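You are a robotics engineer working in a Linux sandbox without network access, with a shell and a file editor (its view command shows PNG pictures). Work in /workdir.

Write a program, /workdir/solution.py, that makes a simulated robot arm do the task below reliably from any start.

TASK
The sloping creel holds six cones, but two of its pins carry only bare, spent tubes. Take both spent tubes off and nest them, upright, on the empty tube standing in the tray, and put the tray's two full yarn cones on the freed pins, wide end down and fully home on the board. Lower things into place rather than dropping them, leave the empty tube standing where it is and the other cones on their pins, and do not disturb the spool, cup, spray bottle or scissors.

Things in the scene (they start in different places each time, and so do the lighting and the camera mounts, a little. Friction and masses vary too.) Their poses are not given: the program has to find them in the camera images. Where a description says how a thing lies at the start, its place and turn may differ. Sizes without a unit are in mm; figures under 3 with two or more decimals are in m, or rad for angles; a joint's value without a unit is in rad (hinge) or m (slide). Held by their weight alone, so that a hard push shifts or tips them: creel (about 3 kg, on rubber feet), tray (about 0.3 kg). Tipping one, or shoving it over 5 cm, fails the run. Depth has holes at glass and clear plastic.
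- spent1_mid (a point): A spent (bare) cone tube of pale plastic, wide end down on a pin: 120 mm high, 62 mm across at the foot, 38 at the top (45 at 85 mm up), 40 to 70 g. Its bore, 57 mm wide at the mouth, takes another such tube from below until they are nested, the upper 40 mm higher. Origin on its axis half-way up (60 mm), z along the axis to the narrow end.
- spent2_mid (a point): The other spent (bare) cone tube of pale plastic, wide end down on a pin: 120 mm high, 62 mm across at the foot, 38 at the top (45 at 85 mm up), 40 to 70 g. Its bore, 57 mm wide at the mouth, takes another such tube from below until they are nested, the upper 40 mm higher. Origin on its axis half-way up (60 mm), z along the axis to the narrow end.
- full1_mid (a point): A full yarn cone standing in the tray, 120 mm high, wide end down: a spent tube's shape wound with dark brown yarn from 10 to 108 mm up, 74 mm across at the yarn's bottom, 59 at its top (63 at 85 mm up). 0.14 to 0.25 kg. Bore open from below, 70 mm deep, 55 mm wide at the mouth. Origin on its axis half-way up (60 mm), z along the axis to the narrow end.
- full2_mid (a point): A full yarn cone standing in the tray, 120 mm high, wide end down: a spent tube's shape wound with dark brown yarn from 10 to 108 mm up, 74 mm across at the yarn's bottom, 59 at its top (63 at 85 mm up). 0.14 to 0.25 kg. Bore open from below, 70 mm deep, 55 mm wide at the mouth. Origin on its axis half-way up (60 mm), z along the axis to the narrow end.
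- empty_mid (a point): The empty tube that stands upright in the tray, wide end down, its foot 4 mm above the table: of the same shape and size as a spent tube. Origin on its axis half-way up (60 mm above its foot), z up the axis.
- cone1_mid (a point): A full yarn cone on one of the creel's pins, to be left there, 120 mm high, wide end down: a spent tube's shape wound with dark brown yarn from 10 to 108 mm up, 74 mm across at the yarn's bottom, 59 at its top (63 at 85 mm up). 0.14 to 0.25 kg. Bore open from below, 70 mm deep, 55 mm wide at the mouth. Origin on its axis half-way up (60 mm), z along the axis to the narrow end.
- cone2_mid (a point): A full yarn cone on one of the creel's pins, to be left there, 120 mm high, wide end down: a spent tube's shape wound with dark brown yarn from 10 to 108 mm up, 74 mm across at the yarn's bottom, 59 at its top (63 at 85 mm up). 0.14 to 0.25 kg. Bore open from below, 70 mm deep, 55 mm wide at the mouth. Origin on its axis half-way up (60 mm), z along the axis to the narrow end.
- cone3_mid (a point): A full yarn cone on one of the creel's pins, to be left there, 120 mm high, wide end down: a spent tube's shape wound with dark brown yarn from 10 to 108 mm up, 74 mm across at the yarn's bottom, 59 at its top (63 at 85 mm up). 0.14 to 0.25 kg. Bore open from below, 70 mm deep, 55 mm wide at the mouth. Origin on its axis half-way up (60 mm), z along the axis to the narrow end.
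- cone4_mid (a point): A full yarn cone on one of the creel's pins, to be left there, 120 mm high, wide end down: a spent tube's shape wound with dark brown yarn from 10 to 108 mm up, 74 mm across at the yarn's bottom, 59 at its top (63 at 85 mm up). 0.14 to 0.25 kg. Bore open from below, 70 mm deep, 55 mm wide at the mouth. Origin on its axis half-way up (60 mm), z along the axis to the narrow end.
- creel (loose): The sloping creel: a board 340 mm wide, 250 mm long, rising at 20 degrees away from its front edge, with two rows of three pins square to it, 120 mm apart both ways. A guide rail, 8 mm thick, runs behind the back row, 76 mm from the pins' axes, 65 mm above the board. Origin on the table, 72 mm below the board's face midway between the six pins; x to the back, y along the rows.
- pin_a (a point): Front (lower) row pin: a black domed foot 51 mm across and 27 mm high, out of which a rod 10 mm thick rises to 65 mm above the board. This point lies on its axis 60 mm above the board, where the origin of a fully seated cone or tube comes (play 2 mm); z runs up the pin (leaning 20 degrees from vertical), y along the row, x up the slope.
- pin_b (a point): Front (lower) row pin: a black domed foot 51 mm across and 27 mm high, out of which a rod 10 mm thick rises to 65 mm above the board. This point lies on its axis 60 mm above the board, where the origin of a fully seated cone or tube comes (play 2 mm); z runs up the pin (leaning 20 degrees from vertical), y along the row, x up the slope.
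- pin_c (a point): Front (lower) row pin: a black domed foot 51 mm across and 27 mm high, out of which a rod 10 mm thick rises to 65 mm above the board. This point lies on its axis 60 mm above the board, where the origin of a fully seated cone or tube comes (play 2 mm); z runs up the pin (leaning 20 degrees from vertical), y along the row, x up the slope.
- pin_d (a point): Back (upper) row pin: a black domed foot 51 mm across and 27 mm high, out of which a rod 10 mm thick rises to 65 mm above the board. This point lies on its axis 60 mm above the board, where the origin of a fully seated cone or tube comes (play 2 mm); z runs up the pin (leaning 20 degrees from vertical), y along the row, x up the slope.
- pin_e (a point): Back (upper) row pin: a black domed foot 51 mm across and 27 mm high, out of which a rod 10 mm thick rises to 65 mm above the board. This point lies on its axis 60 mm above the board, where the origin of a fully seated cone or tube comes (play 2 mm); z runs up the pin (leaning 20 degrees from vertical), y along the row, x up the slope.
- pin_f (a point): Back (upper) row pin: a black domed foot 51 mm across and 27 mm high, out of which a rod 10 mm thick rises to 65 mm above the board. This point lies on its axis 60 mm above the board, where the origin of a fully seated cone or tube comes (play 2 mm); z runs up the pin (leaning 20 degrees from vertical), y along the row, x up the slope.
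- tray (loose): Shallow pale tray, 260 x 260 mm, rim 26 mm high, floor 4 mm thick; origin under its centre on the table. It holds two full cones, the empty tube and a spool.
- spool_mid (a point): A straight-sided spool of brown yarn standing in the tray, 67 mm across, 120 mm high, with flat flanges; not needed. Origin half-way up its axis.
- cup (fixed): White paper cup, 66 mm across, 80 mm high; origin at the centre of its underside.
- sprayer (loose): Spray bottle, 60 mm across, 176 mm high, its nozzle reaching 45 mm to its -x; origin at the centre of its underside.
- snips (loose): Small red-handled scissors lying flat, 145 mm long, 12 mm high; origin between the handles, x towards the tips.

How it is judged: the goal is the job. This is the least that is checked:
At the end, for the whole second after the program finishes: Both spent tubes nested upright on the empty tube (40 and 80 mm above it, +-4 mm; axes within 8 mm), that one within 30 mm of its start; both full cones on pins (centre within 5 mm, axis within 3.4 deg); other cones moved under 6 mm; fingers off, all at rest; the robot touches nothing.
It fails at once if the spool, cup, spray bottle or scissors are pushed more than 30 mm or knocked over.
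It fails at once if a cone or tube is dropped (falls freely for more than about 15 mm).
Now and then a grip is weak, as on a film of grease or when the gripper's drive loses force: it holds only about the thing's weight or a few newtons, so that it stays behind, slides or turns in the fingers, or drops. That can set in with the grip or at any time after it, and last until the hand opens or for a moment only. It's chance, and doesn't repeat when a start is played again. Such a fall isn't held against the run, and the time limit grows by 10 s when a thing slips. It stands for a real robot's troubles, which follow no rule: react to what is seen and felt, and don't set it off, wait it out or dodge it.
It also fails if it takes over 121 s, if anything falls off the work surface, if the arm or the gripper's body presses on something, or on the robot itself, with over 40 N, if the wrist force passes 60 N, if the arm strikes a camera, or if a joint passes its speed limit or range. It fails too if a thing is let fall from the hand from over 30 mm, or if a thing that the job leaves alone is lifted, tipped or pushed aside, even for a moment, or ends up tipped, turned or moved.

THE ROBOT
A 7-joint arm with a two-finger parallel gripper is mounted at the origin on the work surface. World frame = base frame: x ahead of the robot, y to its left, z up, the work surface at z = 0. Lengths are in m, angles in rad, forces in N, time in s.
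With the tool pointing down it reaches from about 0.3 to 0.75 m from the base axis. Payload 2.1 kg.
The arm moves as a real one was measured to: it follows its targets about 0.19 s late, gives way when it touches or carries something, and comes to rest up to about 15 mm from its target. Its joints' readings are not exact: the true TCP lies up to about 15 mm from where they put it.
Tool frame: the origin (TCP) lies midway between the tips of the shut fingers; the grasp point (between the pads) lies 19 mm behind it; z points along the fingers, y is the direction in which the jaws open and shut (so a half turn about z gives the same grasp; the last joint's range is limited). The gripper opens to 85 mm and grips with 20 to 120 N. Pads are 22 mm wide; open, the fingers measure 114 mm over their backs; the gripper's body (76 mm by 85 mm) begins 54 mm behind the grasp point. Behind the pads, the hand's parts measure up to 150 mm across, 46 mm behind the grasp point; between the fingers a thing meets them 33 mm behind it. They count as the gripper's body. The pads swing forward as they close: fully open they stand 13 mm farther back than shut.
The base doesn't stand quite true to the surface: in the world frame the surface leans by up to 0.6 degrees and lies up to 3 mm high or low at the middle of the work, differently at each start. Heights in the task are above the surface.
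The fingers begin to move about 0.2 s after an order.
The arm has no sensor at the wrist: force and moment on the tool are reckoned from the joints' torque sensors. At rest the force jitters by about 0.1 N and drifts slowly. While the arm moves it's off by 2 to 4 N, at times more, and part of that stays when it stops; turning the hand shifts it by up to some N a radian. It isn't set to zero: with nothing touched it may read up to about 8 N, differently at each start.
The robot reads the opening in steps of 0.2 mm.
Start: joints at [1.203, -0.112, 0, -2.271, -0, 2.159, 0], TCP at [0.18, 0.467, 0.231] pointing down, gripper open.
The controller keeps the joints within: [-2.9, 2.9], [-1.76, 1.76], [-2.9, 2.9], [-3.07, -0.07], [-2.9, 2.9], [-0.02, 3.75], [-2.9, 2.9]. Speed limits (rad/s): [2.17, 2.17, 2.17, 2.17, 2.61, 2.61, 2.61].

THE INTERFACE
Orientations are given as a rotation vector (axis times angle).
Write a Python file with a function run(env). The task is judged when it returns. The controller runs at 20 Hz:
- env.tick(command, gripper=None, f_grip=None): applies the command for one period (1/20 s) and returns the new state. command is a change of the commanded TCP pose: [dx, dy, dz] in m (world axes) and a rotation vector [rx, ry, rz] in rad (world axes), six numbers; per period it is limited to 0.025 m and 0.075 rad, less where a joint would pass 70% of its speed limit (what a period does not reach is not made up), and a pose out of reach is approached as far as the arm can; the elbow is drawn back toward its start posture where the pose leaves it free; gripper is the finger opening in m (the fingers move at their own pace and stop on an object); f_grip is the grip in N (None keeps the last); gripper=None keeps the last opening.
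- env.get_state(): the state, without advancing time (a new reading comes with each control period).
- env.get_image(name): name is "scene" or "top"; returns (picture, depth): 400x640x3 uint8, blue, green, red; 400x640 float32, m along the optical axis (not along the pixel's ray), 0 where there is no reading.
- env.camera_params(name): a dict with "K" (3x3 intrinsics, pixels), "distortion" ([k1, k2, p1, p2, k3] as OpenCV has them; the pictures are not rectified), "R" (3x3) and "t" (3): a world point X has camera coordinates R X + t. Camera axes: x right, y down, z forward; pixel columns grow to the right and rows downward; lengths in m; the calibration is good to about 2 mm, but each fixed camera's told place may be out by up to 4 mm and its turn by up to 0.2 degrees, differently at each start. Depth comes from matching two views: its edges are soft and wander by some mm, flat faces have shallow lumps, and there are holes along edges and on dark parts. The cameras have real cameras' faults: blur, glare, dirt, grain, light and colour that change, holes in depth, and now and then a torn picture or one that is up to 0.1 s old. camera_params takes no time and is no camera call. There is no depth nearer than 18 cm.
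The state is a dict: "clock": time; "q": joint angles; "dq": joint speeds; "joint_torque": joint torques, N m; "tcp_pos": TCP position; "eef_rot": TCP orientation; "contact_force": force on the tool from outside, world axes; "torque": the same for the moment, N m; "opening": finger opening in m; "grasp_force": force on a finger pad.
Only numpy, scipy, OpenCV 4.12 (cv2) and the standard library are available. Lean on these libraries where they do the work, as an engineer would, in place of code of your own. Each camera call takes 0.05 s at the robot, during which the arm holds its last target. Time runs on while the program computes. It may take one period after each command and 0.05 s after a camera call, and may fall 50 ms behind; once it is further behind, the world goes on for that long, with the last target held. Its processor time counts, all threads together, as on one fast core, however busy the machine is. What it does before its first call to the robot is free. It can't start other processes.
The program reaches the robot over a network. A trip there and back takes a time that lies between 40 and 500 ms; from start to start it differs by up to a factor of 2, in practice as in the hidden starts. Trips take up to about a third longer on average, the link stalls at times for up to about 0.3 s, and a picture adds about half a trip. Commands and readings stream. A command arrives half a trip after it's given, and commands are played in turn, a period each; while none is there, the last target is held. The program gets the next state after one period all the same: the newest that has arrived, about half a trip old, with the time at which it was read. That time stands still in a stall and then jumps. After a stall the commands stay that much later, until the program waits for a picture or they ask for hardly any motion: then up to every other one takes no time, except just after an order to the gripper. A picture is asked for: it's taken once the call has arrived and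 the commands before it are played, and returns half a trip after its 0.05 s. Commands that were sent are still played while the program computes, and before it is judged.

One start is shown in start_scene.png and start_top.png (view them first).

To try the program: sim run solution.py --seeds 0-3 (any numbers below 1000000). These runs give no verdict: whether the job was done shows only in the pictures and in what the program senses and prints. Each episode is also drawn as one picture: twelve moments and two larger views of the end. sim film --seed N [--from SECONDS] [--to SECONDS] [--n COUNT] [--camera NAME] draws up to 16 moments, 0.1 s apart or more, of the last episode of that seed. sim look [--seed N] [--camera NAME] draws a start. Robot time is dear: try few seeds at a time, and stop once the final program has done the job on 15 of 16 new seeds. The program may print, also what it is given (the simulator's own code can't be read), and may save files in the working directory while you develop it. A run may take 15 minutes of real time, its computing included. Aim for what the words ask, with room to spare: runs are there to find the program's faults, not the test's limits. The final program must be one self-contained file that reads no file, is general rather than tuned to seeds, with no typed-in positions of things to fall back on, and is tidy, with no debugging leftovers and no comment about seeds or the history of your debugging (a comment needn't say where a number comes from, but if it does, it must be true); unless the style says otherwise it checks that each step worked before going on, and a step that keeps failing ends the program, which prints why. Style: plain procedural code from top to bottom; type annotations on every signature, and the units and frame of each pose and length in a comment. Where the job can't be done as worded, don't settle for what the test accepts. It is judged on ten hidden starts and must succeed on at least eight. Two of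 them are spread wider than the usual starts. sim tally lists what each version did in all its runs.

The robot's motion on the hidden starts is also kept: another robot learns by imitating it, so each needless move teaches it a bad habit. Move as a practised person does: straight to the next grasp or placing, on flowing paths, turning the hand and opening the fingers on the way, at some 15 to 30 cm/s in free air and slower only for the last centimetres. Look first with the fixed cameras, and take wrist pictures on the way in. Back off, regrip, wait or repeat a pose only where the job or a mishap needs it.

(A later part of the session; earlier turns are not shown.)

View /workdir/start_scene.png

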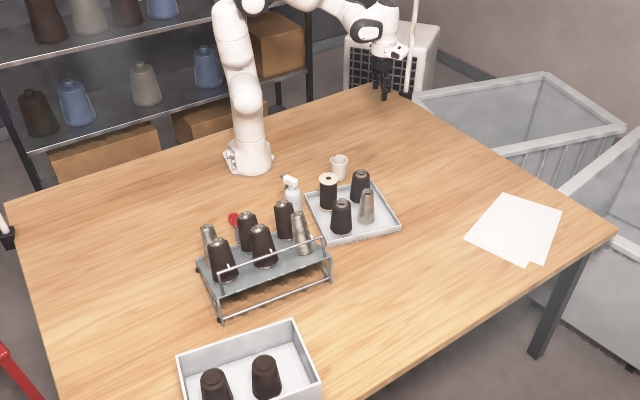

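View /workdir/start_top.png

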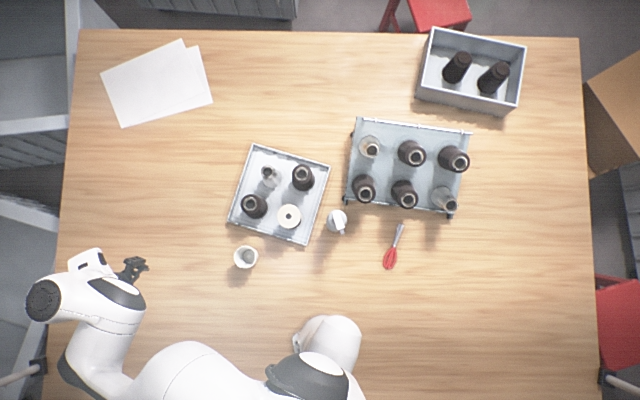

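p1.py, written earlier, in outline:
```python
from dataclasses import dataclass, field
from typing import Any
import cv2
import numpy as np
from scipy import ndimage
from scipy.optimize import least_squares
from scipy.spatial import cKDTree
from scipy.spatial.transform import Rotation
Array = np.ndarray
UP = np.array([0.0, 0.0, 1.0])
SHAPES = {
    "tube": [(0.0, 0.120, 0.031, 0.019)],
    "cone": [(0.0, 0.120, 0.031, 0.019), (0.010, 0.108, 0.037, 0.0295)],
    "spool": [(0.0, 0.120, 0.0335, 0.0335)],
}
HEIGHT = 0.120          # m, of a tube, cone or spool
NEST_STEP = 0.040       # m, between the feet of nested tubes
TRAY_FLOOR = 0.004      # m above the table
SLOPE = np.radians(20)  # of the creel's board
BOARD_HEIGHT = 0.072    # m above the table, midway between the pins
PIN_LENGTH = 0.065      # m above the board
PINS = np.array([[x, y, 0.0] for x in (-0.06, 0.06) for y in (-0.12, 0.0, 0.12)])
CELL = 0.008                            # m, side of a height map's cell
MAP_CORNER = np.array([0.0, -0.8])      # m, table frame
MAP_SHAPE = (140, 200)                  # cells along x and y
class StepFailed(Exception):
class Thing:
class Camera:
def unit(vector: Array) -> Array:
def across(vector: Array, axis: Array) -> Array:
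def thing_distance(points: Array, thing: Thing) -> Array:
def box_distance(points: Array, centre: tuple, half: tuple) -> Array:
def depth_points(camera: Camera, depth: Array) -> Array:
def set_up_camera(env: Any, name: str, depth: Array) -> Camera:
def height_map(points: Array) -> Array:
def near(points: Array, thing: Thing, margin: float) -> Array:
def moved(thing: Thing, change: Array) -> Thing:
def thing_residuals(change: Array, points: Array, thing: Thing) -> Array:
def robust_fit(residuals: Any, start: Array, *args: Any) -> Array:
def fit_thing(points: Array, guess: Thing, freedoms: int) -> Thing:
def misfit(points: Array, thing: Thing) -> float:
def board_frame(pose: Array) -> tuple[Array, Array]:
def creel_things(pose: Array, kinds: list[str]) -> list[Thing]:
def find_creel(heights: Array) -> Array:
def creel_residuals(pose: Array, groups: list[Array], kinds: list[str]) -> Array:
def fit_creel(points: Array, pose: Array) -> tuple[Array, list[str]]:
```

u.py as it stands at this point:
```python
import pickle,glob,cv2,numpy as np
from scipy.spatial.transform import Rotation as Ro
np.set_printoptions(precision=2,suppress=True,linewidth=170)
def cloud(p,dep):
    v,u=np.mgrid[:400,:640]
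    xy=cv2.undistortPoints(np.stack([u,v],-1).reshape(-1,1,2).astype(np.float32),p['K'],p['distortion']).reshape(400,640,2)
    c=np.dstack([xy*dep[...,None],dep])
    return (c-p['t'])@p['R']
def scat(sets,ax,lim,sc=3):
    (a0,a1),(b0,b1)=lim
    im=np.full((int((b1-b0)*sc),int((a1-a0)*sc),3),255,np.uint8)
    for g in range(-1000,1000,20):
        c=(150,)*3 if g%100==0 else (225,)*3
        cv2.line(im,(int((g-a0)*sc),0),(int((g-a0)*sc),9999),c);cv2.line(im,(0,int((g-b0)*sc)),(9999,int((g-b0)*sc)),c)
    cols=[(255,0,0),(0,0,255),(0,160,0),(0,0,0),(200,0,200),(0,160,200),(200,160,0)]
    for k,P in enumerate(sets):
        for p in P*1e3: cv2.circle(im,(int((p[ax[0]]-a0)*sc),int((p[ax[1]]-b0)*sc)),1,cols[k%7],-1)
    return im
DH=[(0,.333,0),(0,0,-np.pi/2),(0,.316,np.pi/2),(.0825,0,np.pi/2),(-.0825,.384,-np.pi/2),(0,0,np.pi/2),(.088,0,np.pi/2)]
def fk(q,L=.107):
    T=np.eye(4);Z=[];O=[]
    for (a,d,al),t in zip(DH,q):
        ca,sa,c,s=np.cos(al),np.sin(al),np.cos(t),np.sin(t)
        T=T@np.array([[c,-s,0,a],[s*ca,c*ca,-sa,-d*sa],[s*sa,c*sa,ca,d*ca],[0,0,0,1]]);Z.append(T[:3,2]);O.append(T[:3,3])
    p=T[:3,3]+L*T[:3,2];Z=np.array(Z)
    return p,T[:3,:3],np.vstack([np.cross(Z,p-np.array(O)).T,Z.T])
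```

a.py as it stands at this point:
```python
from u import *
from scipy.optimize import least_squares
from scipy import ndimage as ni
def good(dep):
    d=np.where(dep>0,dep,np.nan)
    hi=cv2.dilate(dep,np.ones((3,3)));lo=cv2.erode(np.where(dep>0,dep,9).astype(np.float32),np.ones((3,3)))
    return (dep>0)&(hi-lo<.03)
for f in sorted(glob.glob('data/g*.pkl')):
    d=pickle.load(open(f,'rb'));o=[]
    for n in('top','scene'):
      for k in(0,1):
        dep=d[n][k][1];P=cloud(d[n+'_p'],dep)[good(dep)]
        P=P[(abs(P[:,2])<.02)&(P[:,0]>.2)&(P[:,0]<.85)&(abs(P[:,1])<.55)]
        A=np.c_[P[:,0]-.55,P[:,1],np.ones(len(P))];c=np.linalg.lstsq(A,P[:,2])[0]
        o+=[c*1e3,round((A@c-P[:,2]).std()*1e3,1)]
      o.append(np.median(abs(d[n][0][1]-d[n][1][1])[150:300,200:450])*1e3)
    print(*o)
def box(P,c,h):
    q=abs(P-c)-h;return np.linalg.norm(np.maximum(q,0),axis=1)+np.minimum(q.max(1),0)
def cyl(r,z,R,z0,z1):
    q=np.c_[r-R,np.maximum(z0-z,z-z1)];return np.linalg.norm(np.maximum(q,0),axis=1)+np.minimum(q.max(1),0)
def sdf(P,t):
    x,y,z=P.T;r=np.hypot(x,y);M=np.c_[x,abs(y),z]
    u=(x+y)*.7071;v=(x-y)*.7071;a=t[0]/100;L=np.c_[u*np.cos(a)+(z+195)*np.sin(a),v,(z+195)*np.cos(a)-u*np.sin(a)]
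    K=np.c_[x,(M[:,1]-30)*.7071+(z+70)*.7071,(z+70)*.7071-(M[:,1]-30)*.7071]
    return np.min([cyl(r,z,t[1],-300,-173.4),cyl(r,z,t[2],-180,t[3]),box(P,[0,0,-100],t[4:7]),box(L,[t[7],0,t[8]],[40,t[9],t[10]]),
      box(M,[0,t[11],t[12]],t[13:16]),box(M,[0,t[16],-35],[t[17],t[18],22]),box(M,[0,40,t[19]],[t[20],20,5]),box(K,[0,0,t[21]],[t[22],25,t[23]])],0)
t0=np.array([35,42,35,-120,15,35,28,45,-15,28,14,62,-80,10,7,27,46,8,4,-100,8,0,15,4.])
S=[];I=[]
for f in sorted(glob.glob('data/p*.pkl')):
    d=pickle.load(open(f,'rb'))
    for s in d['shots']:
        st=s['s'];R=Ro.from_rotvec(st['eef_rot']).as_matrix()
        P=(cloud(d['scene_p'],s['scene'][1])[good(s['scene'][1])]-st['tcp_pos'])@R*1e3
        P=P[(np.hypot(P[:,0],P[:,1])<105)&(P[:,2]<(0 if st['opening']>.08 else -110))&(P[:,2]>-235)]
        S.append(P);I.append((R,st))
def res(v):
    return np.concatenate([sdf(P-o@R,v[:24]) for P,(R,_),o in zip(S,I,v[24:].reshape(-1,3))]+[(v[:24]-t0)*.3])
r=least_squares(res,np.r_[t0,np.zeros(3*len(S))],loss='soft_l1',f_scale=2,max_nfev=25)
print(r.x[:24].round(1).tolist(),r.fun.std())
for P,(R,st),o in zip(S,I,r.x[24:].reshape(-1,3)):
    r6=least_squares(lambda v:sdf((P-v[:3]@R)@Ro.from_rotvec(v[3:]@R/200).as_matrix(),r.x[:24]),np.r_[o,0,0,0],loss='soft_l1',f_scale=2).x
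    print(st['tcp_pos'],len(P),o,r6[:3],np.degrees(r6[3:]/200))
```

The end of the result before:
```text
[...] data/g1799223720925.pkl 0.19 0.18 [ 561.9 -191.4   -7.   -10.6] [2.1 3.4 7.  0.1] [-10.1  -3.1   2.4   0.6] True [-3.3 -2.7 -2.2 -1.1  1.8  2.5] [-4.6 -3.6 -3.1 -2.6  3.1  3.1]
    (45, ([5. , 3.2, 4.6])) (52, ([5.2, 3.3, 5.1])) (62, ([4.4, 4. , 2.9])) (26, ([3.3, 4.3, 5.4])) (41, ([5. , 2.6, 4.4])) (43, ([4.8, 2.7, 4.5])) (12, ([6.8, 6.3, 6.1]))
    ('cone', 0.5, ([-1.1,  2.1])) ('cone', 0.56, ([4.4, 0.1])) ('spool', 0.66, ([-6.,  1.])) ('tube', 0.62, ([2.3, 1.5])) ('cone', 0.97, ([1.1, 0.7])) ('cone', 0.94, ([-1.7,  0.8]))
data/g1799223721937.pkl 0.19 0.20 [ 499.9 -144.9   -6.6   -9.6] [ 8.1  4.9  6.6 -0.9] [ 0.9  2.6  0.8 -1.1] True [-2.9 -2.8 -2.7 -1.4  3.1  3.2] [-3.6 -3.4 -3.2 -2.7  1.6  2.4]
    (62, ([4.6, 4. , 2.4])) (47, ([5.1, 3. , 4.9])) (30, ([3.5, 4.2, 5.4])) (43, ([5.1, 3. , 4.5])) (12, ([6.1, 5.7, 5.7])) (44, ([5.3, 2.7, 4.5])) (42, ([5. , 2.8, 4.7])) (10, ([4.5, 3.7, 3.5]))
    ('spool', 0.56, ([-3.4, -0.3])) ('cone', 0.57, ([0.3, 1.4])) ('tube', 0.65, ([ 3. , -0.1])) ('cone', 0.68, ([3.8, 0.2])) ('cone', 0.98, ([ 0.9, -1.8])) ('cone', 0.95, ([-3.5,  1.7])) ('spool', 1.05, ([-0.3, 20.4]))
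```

```bash
cd /workdir; cat > t2.py <<'E'
from p1 import *
import pickle,glob,time,u
from t1h import *
rows=[];sc=[]
fs=sorted(glob.glob('data/g*.pkl'))
for i in (1,10,11):
    d=pickle.load(open(fs[i],'rb'))
    C=[set_up_camera(E(d),n,d[n][0][1]) for n in('top','scene')]
    T,S=[depth_points(c,d[c.name][0][1]) for c in C];T=T[(T[:,2]>.012)&(T[:,2]<.25)];S=S[(S[:,2]>.012)&(S[:,2]<.25)]
    H=height_map(T);c0=find_creel(H);cT,k=fit_creel(T,c0);cS,k2=fit_creel(S,cT)
    st=[s for s in find_standing(np.r_[T+(cS-cT)[:3],S],height_map(T),cS) if s.foot[0]<.8]
    row=[]
    for n,c,P,cc in(('top',C[0],T,cT),('scene',C[1],S,cS)):
        th=creel_things(cc,k2)+[fit_thing(P,s,2) for s in st]
        row.append(overlay(d[n][0][0],d[n+'_p'],c,th))
    rows.append(np.hstack(row));print([c.scale for c in C])
    if i==1:
      for P,cc in((T,cT),(S,cS)):
        o,A=board_frame(cc);Q=(P-o)@A;Q=Q[(abs(Q[:,0])<.14)&(abs(Q[:,1])<.18)]*[1,1,-1]
        sc.append(np.hstack([u.scat([Q[(Q[:,2]<-.02)&(Q[:,2]>-.06)],Q[(Q[:,2]<-.06)&(Q[:,2]>-.1)]],(1,0),((-180,180),(-120,120))),u.scat([Q[abs(Q[:,1]-y)<.012] for y in(-.12,0,.12)],(0,2),((-140,140),(-200,40)))]))
cv2.imwrite('z.png',np.vstack(rows));cv2.imwrite('z2.png',np.vstack(sc))
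E
cat > t1h.py <<'E'
import numpy as np,cv2
from p1 import SHAPES
class E:
    def __init__(s,d):s.d=d
    def camera_params(s,n):return s.d[n+'_p']
def overlay(img,p,c,th,Z=3.2,W=(300,170)):
    def pr(X):
        X=X.copy();X[:,2]+=X[:,:2]@c.plane[:2]+c.plane[2]
        return cv2.projectPoints(X,cv2.Rodrigues(p['R'])[0],p['t'],p['K'],p['distortion'])[0][:,0]
    m=pr(np.array([t.foot+t.axis*.06 for t in th]));m=((m.max(0)+m.min(0))/2-np.array(W)/2).astype(int).clip(0)
    im=cv2.resize(img[m[1]:m[1]+W[1],m[0]:m[0]+W[0]],None,fx=Z,fy=Z,interpolation=cv2.INTER_CUBIC)
    im=(255*(im/255.)**.7).astype(np.uint8)
    for t in th:
        a=np.cross(t.axis,[.1,1,0]);a/=np.linalg.norm(a);b=np.cross(t.axis,a);an=np.linspace(0,6.28,30)[:,None];ci=np.cos(an)*a+np.sin(an)*b
        l,h,r0,r1=SHAPES[t.kind][-1]
        q=((pr(np.r_[t.foot+l*t.axis+r0*ci,t.foot+h*t.axis+r1*ci])-m+.5)*Z-.5).round().astype(np.int32)
        cv2.polylines(im,[cv2.convexHull(q)],True,(0,255,0),1)
    return im
E
python3 t2.py
```

View /workdir/z.png

View /workdir/z2.png

```text
[np.float64(1.0016428421109882), np.float64(1.0109519669254903)]
[np.float64(1.0012955168178115), np.float64(1.0013767918438594)]
[np.float64(1.0035498438221713), np.float64(0.9980933500088561)]
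```

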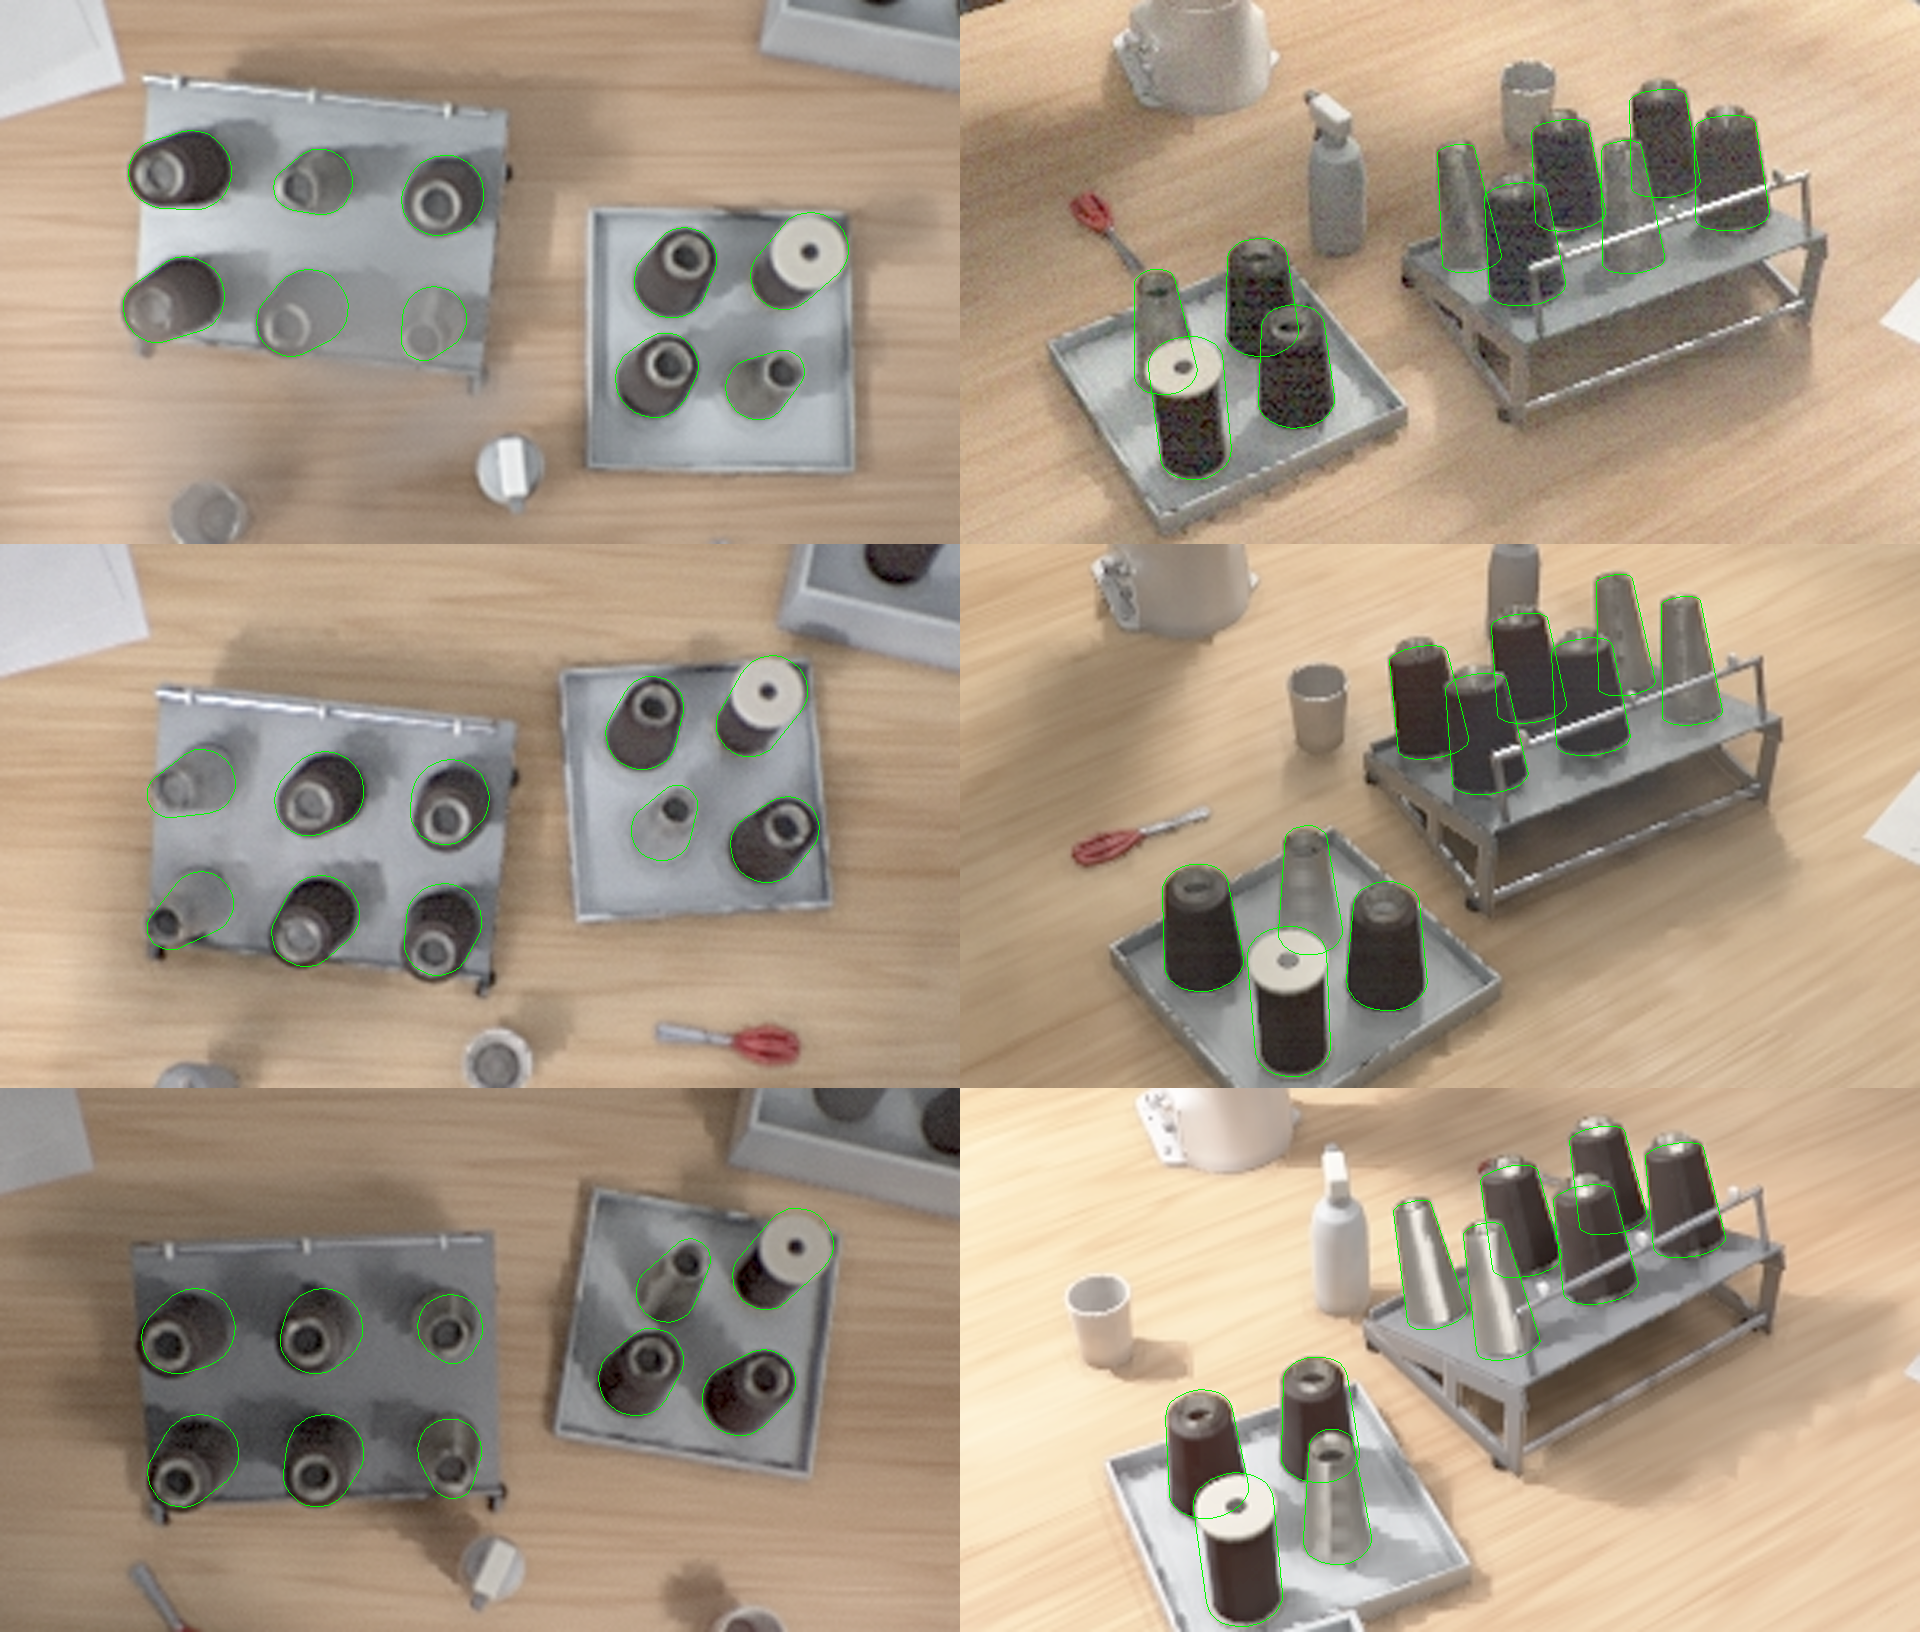

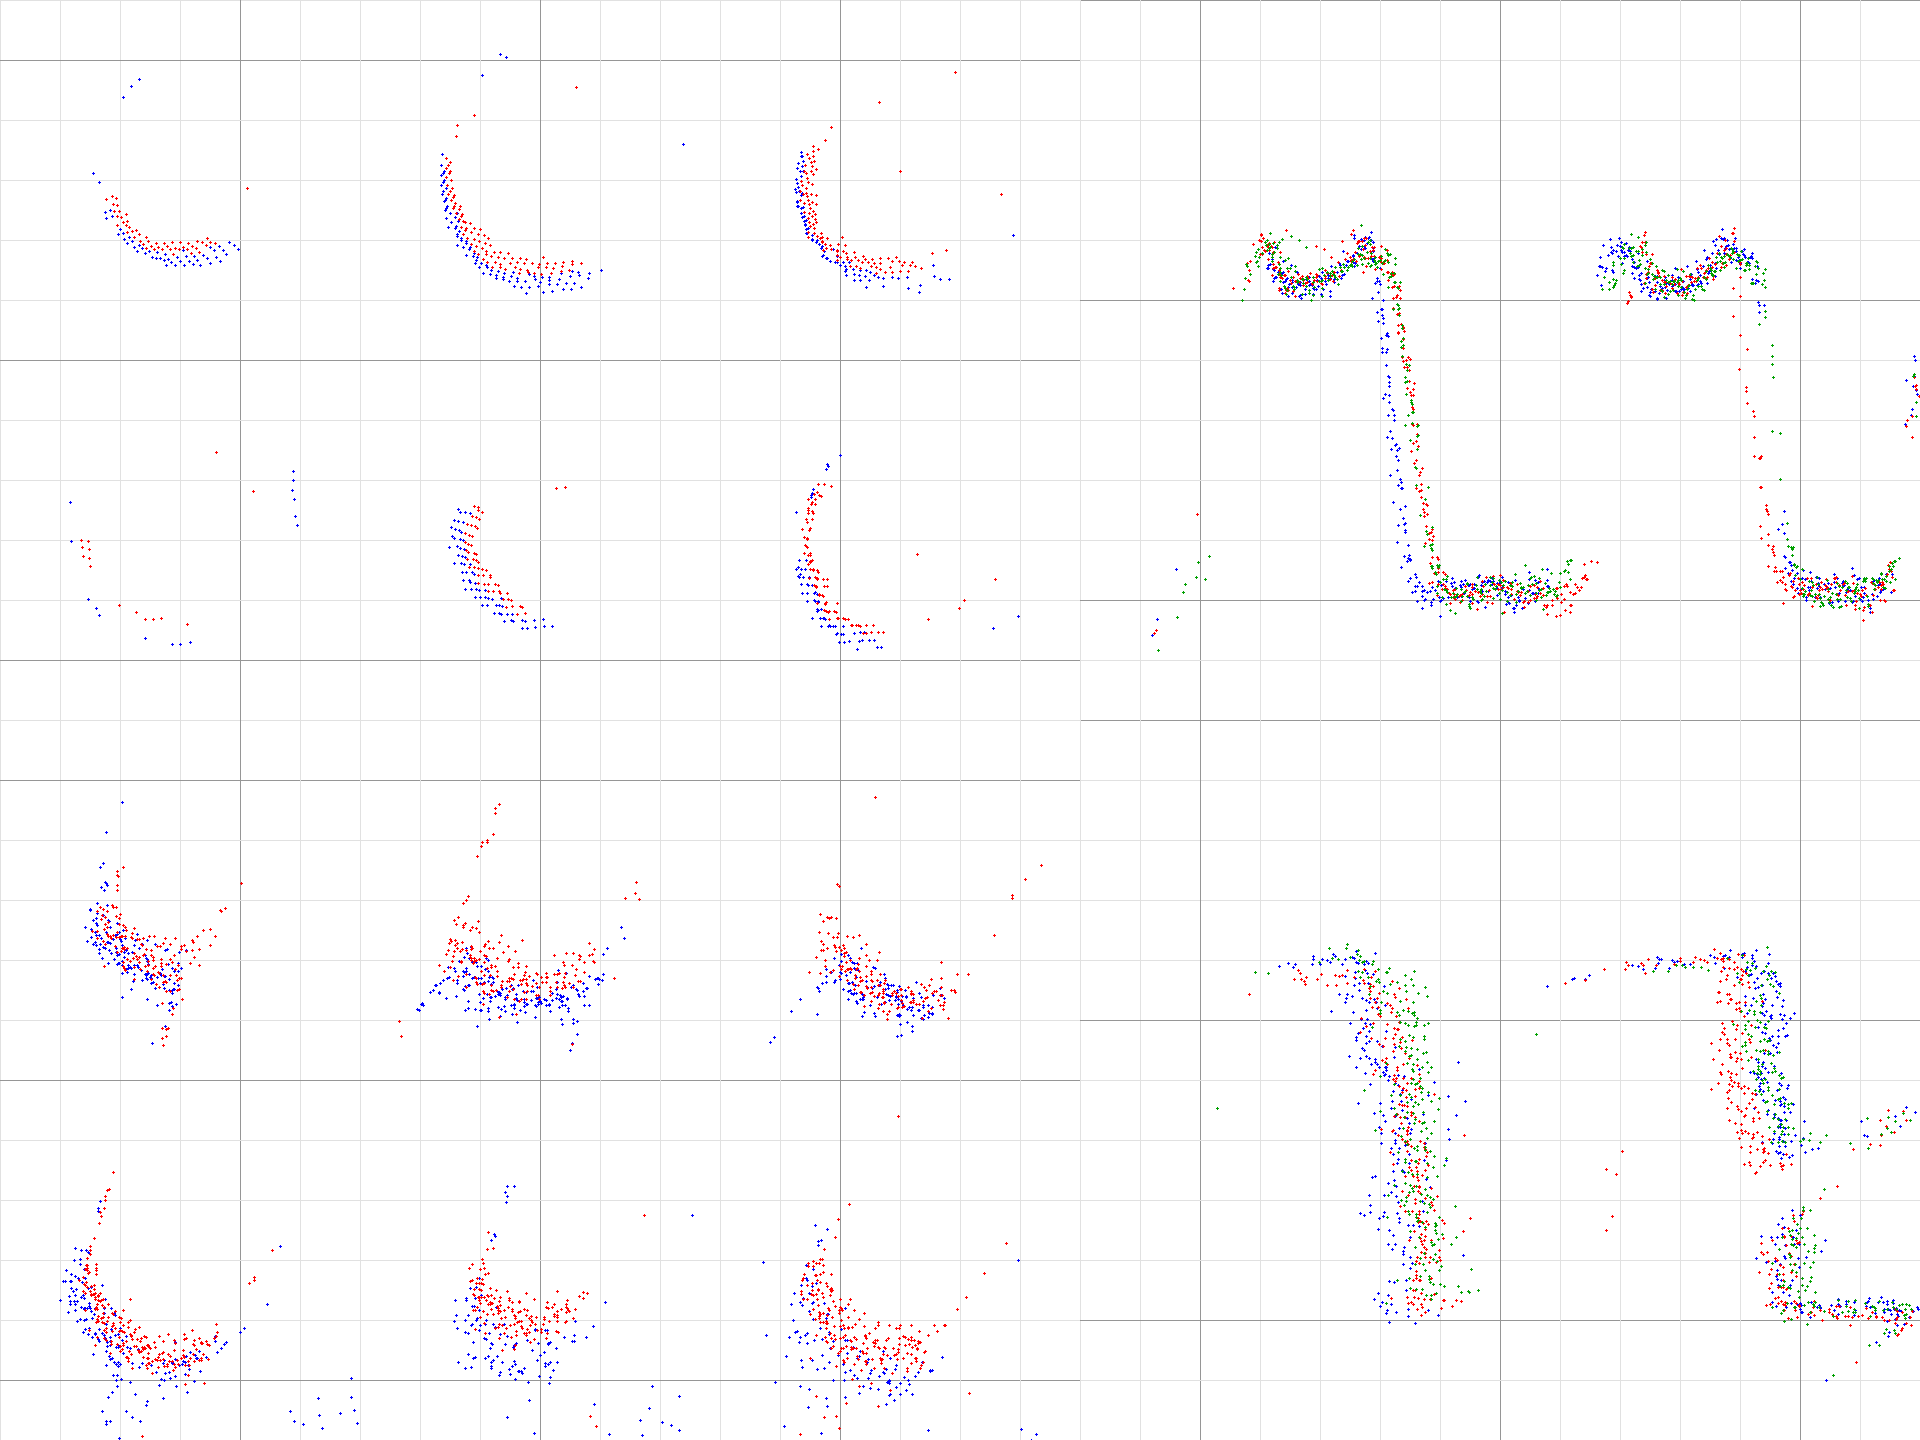

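```bash
cd /workdir; cat > t3.py <<'E'
from p1 import *
import p1,pickle,glob,time
from t1h import *
np.set_printoptions(precision=1,suppress=True,linewidth=200)
D=[]
src=open('p1.py').read()
def dp(camera,depth,th):
    kernel = np.ones((3, 3), np.uint8)
    spread = cv2.dilate(depth, kernel) - cv2.erode(np.where(depth > 0, depth, np.float32(9)), kernel)
    valid = (depth > 0) & (spread < th)
    points = camera.centre + camera.rays[valid] * (camera.scale * depth[valid, None])
    points[:, 2] -= points[:, :2] @ camera.plane[:2] + camera.plane[2]
    points+=camera.shift
    return points[(points[:,2]>.012)&(points[:,2]<.25)]
for f in sorted(glob.glob('data/g*.pkl')):
    d=pickle.load(open(f,'rb'))
    C=[set_up_camera(E(d),n,d[n][0][1]) for n in('top','scene')]
    T,S=[dp(c,d[c.name][0][1],.04) for c in C]
    H=height_map(T);c0=find_creel(H);cT,k=fit_creel(T,c0);cS,k2=fit_creel(S,cT);C[1].shift=(cT-cS)[:3]*[1,1,0];cT[2]=0
    st=[s for s in find_standing(np.r_[T,S+C[1].shift],H,cT) if s.foot[0]<.8]
    th=creel_things(cT,k2)+st;D.append((d,C,th))
    T=dp(C[0],d['top'][0][1],9);o=[]
    for t in th:
        h=(T-t.foot)@t.axis;r=np.linalg.norm(T-t.foot-np.outer(h,t.axis),axis=1)
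        o.append('%s%d/%d'%(t.kind[0],np.quantile(r[(r<.045)&(h>.09)],.8)*1e3,1e3*np.median(h[(r<.03)&(h>.09)])))
    print(*o)
def fit(P,t,lo,top,shr,fs):
    a=unit(across(np.array([1.,0,0]),t.axis));B=np.array([a,np.cross(t.axis,a)]);v=np.zeros(2)
    for m in(.018,.012):
        P0=near(P,Thing(t.kind,t.foot+v@B,t.axis),m);h=(P0-t.foot)@t.axis;P0=P0[h>lo];h=h[h>lo]
        def r(v):
            d=thing_distance(P0,Thing(t.kind,t.foot+v@B,t.axis))+shr
            return np.where(h>top,d.clip(0),d)
        v=least_squares(r,v,loss='cauchy',f_scale=fs,x_scale=.01).x
    return v@B*1e3
for thr,lo,top,shr,fs in[(.04,.018,1,0,.004),(.04,.025,.095,0,.004),(9,.025,.095,0,.004),(.08,.025,.095,0,.004),(9,.025,.095,.0015,.004),(9,.025,.095,-.001,.004),(9,.025,1,0,.004),(9,.025,.095,0,.008)]:
    e=[];rep=[];K=[]
    for d,C,th in D:
        F=[[fit(P,t,lo,top,shr,fs) for t in th] for P in[dp(c,d[c.name][i][1],thr) for i in(0,1) for c in C]];F=np.array(F)[...,:2]
        x=F[1]-F[0];e.append(x-x.mean(0));rep.append(np.c_[F[2]-F[0],F[3]-F[1]]);K+=[t.kind[0]+'ct'[i>5] for i,t in enumerate(th)]
    e=np.concatenate(e);K=np.array(K)
    print(thr,lo,top,shr,fs,'rep',np.concatenate(rep).std(0)/1.41,*[(k,e[K==k].mean(0),e[K==k].std(0)) for k in('cc','tc','ct','tt')],abs(e).max().round(1))
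E
OMP_NUM_THREADS=1 python3 t3.py | sed 's/array//g'
```

```text
t17/105 c26/107 c26/107 t19/103 c25/107 c26/107 c28/108 t20/104 s31/118 c28/106
t19/104 c26/108 c26/107 c25/107 t19/105 c26/107 t20/103 c27/108 s29/119 c26/106
t18/103 c25/106 c25/107 t18/104 c26/108 c26/108 s31/119 t21/104 c27/107 c28/107
c25/106 c24/107 t19/105 c25/106 t18/103 c26/108 s30/118 t19/103 c28/109 c28/107
c25/108 c25/108 t18/104 c26/107 t18/105 c26/109 c25/107 t19/103 c28/107 s32/119
t18/104 c26/109 c26/109 c26/108 t20/104 c25/109 s30/119 c27/106 t18/104 c27/108
t19/104 c26/108 c27/108 t18/103 c25/107 c27/109 t19/104 c26/107 c27/107 s29/119
t18/105 c24/108 c25/107 t20/105 c27/108 c25/108 c26/108 t20/103 s32/118 c27/106
c27/108 c26/107 t19/105 t19/103 c27/107 c27/107 s28/118 t19/104 c27/107 c28/108
c27/107 t19/103 c26/106 c27/106 t19/103 c26/105 c28/106 t20/103 c27/106 s31/117
c26/109 c25/107 t20/104 c28/109 c26/107 t23/104 c26/107 t19/102 c27/107 s29/118
t21/101 c27/107 c25/109 t20/103 c24/107 c24/109 c27/108 c26/107 t19/105 s31/118
c27/108 t19/104 c25/108 t18/102 c26/106 c26/109 c27/107 s31/119 c26/107 t20/103
c26/108 t18/103 c24/106 c25/107 c27/107 t19/105 t19/102 c25/105 c28/108 s31/119
c26/107 c26/107 t19/102 c26/107 c25/107 t18/103 c26/106 c26/107 t20/104 s30/118
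c26/107 t18/103 c26/108 c26/107 c26/106 t20/104 t19/104 c26/107 s29/118 c26/107
c24/108 c25/108 t18/106 c27/108 t20/105 c25/108 t19/103 s31/119 c27/107 c27/108
t18/102 c26/106 c26/107 c26/106 c26/107 t19/106 c27/106 t19/103 c28/108 s31/117
c26/108 c25/107 t19/105 c26/107 t19/105 c25/107 c27/108 c27/107 s32/119 t21/103
t18/105 c26/107 c25/107 c26/107 t18/105 c25/107 s31/119 c27/106 t20/103 c28/108
0.04 0.018 1 0 0.004 rep [0.9 1.4 1.  1.3] ('cc', ([0.9, 0.5]), ([1.6, 2.2])) ('tc', ([ 0.4, -0.7]), ([2.1, 2.9])) ('ct', ([ 0. , -0.6]), ([1.8, 2.1])) ('tt', ([ 0.3, -0.8]), ([1.6, 1.9])) 8.5
0.04 0.025 0.095 0 0.004 rep [0.8 0.8 1.  1.2] ('cc', ([0.9, 0.5]), ([1.7, 2.1])) ('tc', ([ 0.5, -0.4]), ([1.7, 2.2])) ('ct', ([ 0. , -0.5]), ([1.9, 2.1])) ('tt', ([ 0. , -0.7]), ([1.4, 1.9])) 10.1
9 0.025 0.095 0 0.004 rep [0.6 0.6 0.9 1.1] ('cc', ([1. , 0.3]), ([1.5, 2.1])) ('tc', ([ 0.7, -0.3]), ([1.6, 2. ])) ('ct', ([-0.2, -0.6]), ([1.7, 1.9])) ('tt', ([ 0. , -0.6]), ([1.3, 1.9])) 9.7
0.08 0.025 0.095 0 0.004 rep [0.6 0.6 0.9 1.1] ('cc', ([1. , 0.4]), ([1.5, 2.1])) ('tc', ([ 0.6, -0.3]), ([1.6, 2.1])) ('ct', ([-0.1, -0.6]), ([1.8, 2. ])) ('tt', ([ 0. , -0.6]), ([1.3, 1.9])) 9.6
9 0.025 0.095 0.0015 0.004 rep [0.6 0.6 0.8 1. ] ('cc', ([0.3, 0.2]), ([1.4, 1.8])) ('tc', ([-0.2, -0.4]), ([1.6, 1.9])) ('ct', ([ 1.1, -0.5]), ([1.6, 1.9])) ('tt', ([ 1.2, -0.4]), ([1.2, 1.7])) 8.1
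9 0.025 0.095 -0.001 0.004 rep [0.6 0.6 0.9 1.2] ('cc', ([1.6, 0.4]), ([1.7, 2.5])) ('tc', ([ 1.3, -0.2]), ([1.6, 2.4])) ('ct', ([-1.1, -0.6]), ([1.8, 2.4])) ('tt', ([-0.8, -0.8]), ([1.3, 2.5])) 10.7
9 0.025 1 0 0.004 rep [0.6 0.6 0.9 1.2] ('cc', ([0.9, 0.3]), ([1.5, 2. ])) ('tc', ([ 0.6, -0.2]), ([1.6, 2. ])) ('ct', ([ 0. , -0.7]), ([1.7, 2. ])) ('tt', ([ 0.3, -0.6]), ([1.4, 1.9])) 9.6
9 0.025 0.095 0 0.008 rep [0.6 0.6 0.8 1. ] ('cc', ([1.1, 0.3]), ([1.5, 2. ])) ('tc', ([ 0.8, -0.2]), ([1.6, 1.9])) ('ct', ([-0.3, -0.6]), ([1.7, 1.9])) ('tt', ([-0. , -0.6]), ([1.2, 1.9])) 9.9
```

```bash
cd /workdir; cat > a2.py <<'E'
from u import *
from scipy.optimize import least_squares
d=pickle.load(open(sorted(glob.glob('data/p*.pkl'))[0],'rb'));L=d['log']
Q0=d['shots'][0]['s']['q'];LT=.107+.1734
ends={s['i']-1:s['s'] for s in d['shots'][1:]}
def ik(k):
    q=Q0.copy();Q=[];Js=[]
    for i,(p,r,st) in enumerate(L):
        for it in range(2):
            x,R,J=fk(q,LT);e=np.r_[p-x,(Ro.from_rotvec(r)*Ro.from_matrix(R).inv()).as_rotvec()];Ji=np.linalg.pinv(J)
            q=q+Ji@e+(it==0)*k*(np.eye(7)-Ji@J)@(Q0-q)
        Q.append(q);Js.append(J)
    return np.array(Q),np.array(Js)
for k in(.01,.02,.03,.05,.1):
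    Q,Js=ik(k);print(k,np.std([Q[i]-ends[i]['q'] for i in ends],0)*1e3)
    if k==.03 :pass
    for w in(.003,.01,.02):
        s=np.zeros(7);A=[];b=[]
        for i in range(1,len(L)):
            s=np.clip(s+(Q[i]-Q[i-1])/w,-1,1)
            if i in ends:
                st=L[i][2];W=np.r_[1,1,1,.2,.2,.2]
                b.append(W*np.r_[st['tcp_pos']-L[i][0],(Ro.from_rotvec(st['eef_rot'])*Ro.from_rotvec(L[i][1]).inv()).as_rotvec()]);A.append(W[:,None]*np.c_[Js[i]*s,np.eye(6)[:,2]])
        A=np.vstack(A);b=np.concatenate(b);c=np.linalg.lstsq(A,b)[0]
        print('  ',w,c*1e3,b.reshape(-1,6).std(0)*1e3,(A@c-b).reshape(-1,6).std(0)*1e3)
E
python3 a2.py
cat > a.py <<'E'
from p1 import *
from t1h import E
import u,pickle,glob
np.set_printoptions(precision=1,suppress=True,linewidth=200)
box=box_distance
def cyl(r,z,R,z0,z1):
    q=np.c_[r-R,np.maximum(z0-z,z-z1)];return np.linalg.norm(np.maximum(q,0),axis=1)+np.minimum(q.max(1),0)
def sdf(P,t):
    x,y,z=P.T;r=np.hypot(x,y);M=np.c_[x,abs(y),z]
    L=P@Rotation.from_euler('yz',[-t[0]/100,np.pi/4]).as_matrix()
    K=M@Rotation.from_euler('x',.7).as_matrix()
    return np.min([cyl(r,z,t[1],-300,-173.4),cyl(r,z,t[2],-180,t[3]),box(P,[0,0,t[4]],t[5:8]),box(L,[t[8],0,t[9]],[40,t[10],t[11]]),
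      box(M,[0,t[12],t[13]],t[14:17]),box(M,[0,48,-35],[t[17],5,22]),box(M,[0,40,t[18]],[t[19],20,5]),box(K,[0,t[20],t[21]],[t[22],22,4])],0)
t0=np.array([34,43,36,-117,-100,13,32,28,-22,-198+0,33,14,63,-80,11,7,27,9,-101,9,-22,-76,17.])
S=[];I=[]
for f in sorted(glob.glob('data/p*.pkl')):
    d=pickle.load(open(f,'rb'));c=set_up_camera(E(d),'scene',d['shots'][0]['scene'][1])
    for s in d['shots']:
        st=s['s'];R=Rotation.from_rotvec(st['eef_rot']).as_matrix()
        P=(depth_points(c,s['scene'][1])-st['tcp_pos'])@R*1e3
        P=P[(np.hypot(P[:,0],P[:,1])<105)&(P[:,2]<(0 if st['opening']>.08 else -115))&(P[:,2]>-235)]
        S.append(P[::2]);I.append((R,st))
t=t0.copy();O=np.zeros((len(S),3));kw=dict(loss='cauchy',f_scale=4)
for it in range(8):
    O=np.array([least_squares(lambda o:sdf(P-o@R,t),o,**kw).x for P,(R,_),o in zip(S,I,O)])
    A=np.vstack([P-o@R for P,(R,_),o in zip(S,I,O)])
    r=least_squares(lambda t:np.r_[sdf(A,t),np.repeat((t-t0)*.25,60)],t,max_nfev=8,**kw);t=r.x
print(t.round(1).tolist(),abs(r.fun).mean());print(np.c_[O[:14],O[14:]])
G=np.random.uniform([-100,-100,-250],[100,100,0],(600000,3));G=G[abs(sdf(G,t))<.4]
cv2.imwrite('z.png',np.hstack([u.scat([A/1e3,G/1e3],ax,((-100,100),(-250,20))) for ax in((1,2),(0,2))]))
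E
time OMP_NUM_THREADS=1 python3 a.py
```

View /workdir/z.png

```text
0.01 [218.94  53.2  214.4   27.34 135.25  25.62  94.9 ]
   0.003 [ -0.36  -8.18   0.77  -5.57   2.91   0.31 -17.09  -2.76] [2.82 3.2  0.83 2.53 3.22 3.02] [1.71 2.69 1.9  1.97 3.03 1.99]
   0.01 [ -0.58 -11.27   0.6   -9.07   1.11  -1.63 -17.33  -3.55] [2.82 3.2  0.83 2.53 3.22 3.02] [1.35 2.69 1.65 1.91 2.92 1.45]
   0.02 [ -1.33 -15.64   0.07 -15.54   0.6   -9.09 -16.44  -3.62] [2.82 3.2  0.83 2.53 3.22 3.02] [1.34 2.64 1.39 1.83 2.23 1.29]
0.02 [234.79  56.92 228.54  27.29 141.03  25.59  99.68]
   0.003 [ -0.31  -3.65   0.19  -2.93   3.     0.94 -13.39  -2.93] [2.82 3.2  0.83 2.53 3.22 3.02] [2.07 2.92 1.64 2.08 3.35 2.49]
   0.01 [ -0.68 -10.72   0.15  -8.21  -1.67  -1.54 -17.28  -3.6 ] [2.82 3.2  0.83 2.53 3.22 3.02] [1.43 2.78 1.82 1.89 3.03 1.44]
   0.02 [ -1.   -15.62   0.02 -14.82   0.26  -8.54 -16.58  -3.72] [2.82 3.2  0.83 2.53 3.22 3.02] [1.4  2.66 1.5  1.8  2.31 1.3 ]
0.03 [241.56  58.62 234.2   27.23 143.1   25.49 101.72]
   0.003 [ -0.56  -2.62  -0.61  -2.49   2.17   0.96 -12.24  -3.  ] [2.82 3.2  0.83 2.53 3.22 3.02] [2.12 3.   1.49 2.18 3.42 2.55]
   0.01 [ -0.72  -9.18  -0.08  -7.07  -1.97  -1.66 -17.29  -3.69] [2.82 3.2  0.83 2.53 3.22 3.02] [1.55 2.85 1.83 1.95 3.14 1.5 ]
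   0.02 [ -0.42 -15.32   0.3  -14.1   -0.22  -8.09 -16.68  -3.88] [2.82 3.2  0.83 2.53 3.22 3.02] [1.47 2.67 1.61 1.8  2.4  1.34]
0.05 [247.28  60.19 238.91  27.17 144.74  25.39 103.49]
   0.003 [ -0.81  -2.98  -1.45  -2.71   0.33   0.73 -10.6   -3.08] [2.82 3.2  0.83 2.53 3.22 3.02] [2.08 2.99 1.49 2.27 3.45 2.61]
   0.01 [ -0.79  -6.81  -0.29  -5.63  -1.58  -1.68 -17.11  -3.73] [2.82 3.2  0.83 2.53 3.22 3.02] [1.75 2.94 1.69 2.07 3.27 1.58]
   0.02 [ -0.4  -14.54   0.2  -13.02  -0.69  -7.48 -16.74  -4.14] [2.82 3.2  0.83 2.53 3.22 3.02] [1.51 2.72 1.71 1.81 2.53 1.36]
0.1 [250.51  61.08 241.76  27.14 145.63  25.35 104.44]
   0.003 [ -0.18  -4.4   -1.9   -3.44  -1.88   0.31 -13.    -3.29] [2.82 3.2  0.83 2.53 3.22 3.02] [2.03 2.9  1.58 2.32 3.43 2.06]
   0.01 [  0.53  -5.49  -0.38  -4.88  -3.23  -1.61 -15.89  -3.79] [2.82 3.2  0.83 2.53 3.22 3.02] [1.97 2.97 1.56 2.16 3.35 1.48]
   0.02 [  0.72 -13.2    0.28 -11.71  -0.79  -6.77 -16.3   -4.35] [2.82 3.2  0.83 2.53 3.22 3.02] [1.64 2.72 1.73 1.86 2.66 1.4 ]
[33.7, 43.4, 35.8, -115.2, -95.1, 10.9, 32.4, 32.9, -21.5, -197.1, 34.7, 14.8, 64.5, -77.0, 16.4, 3.5, 31.8, 10.0, -101.1, 9.9, -28.5, -79.8, 18.0] 2.2242658097124655
[[ -2.7  -1.9   3.2 -12.8  12.2   2.5]
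 [ -1.    0.9   2.7 -14.2  13.8   5.8]
 [  0.6  -0.4  -0.6 -11.9  11.    1.8]
 [ -0.6   1.7   4.7 -12.5  11.9   4.6]
 [  0.2   1.2   4.6 -11.   11.4   6.9]
 [  2.1   3.    3.6  -8.8  10.6   2.4]
 [  1.7   3.1   2.  -10.3   7.4   4. ]
 [  1.7   3.5   2.9 -10.7   7.8   3. ]
 [  1.8   3.    2.5 -10.3   8.    3.5]
 [  1.8   2.5   2.2 -10.9   6.4   5.2]
 [  4.5   4.    1.9  -7.7   8.1   5.8]
 [  4.8   2.7   1.6  -7.9   8.1   4.3]
 [  3.6   2.9   1.3  -7.1   5.6   3.5]
 [  5.1   1.6   1.   -7.8   7.3   4.7]]

real	0m18.994s
user	0m18.741s
sys	0m0.244s
```

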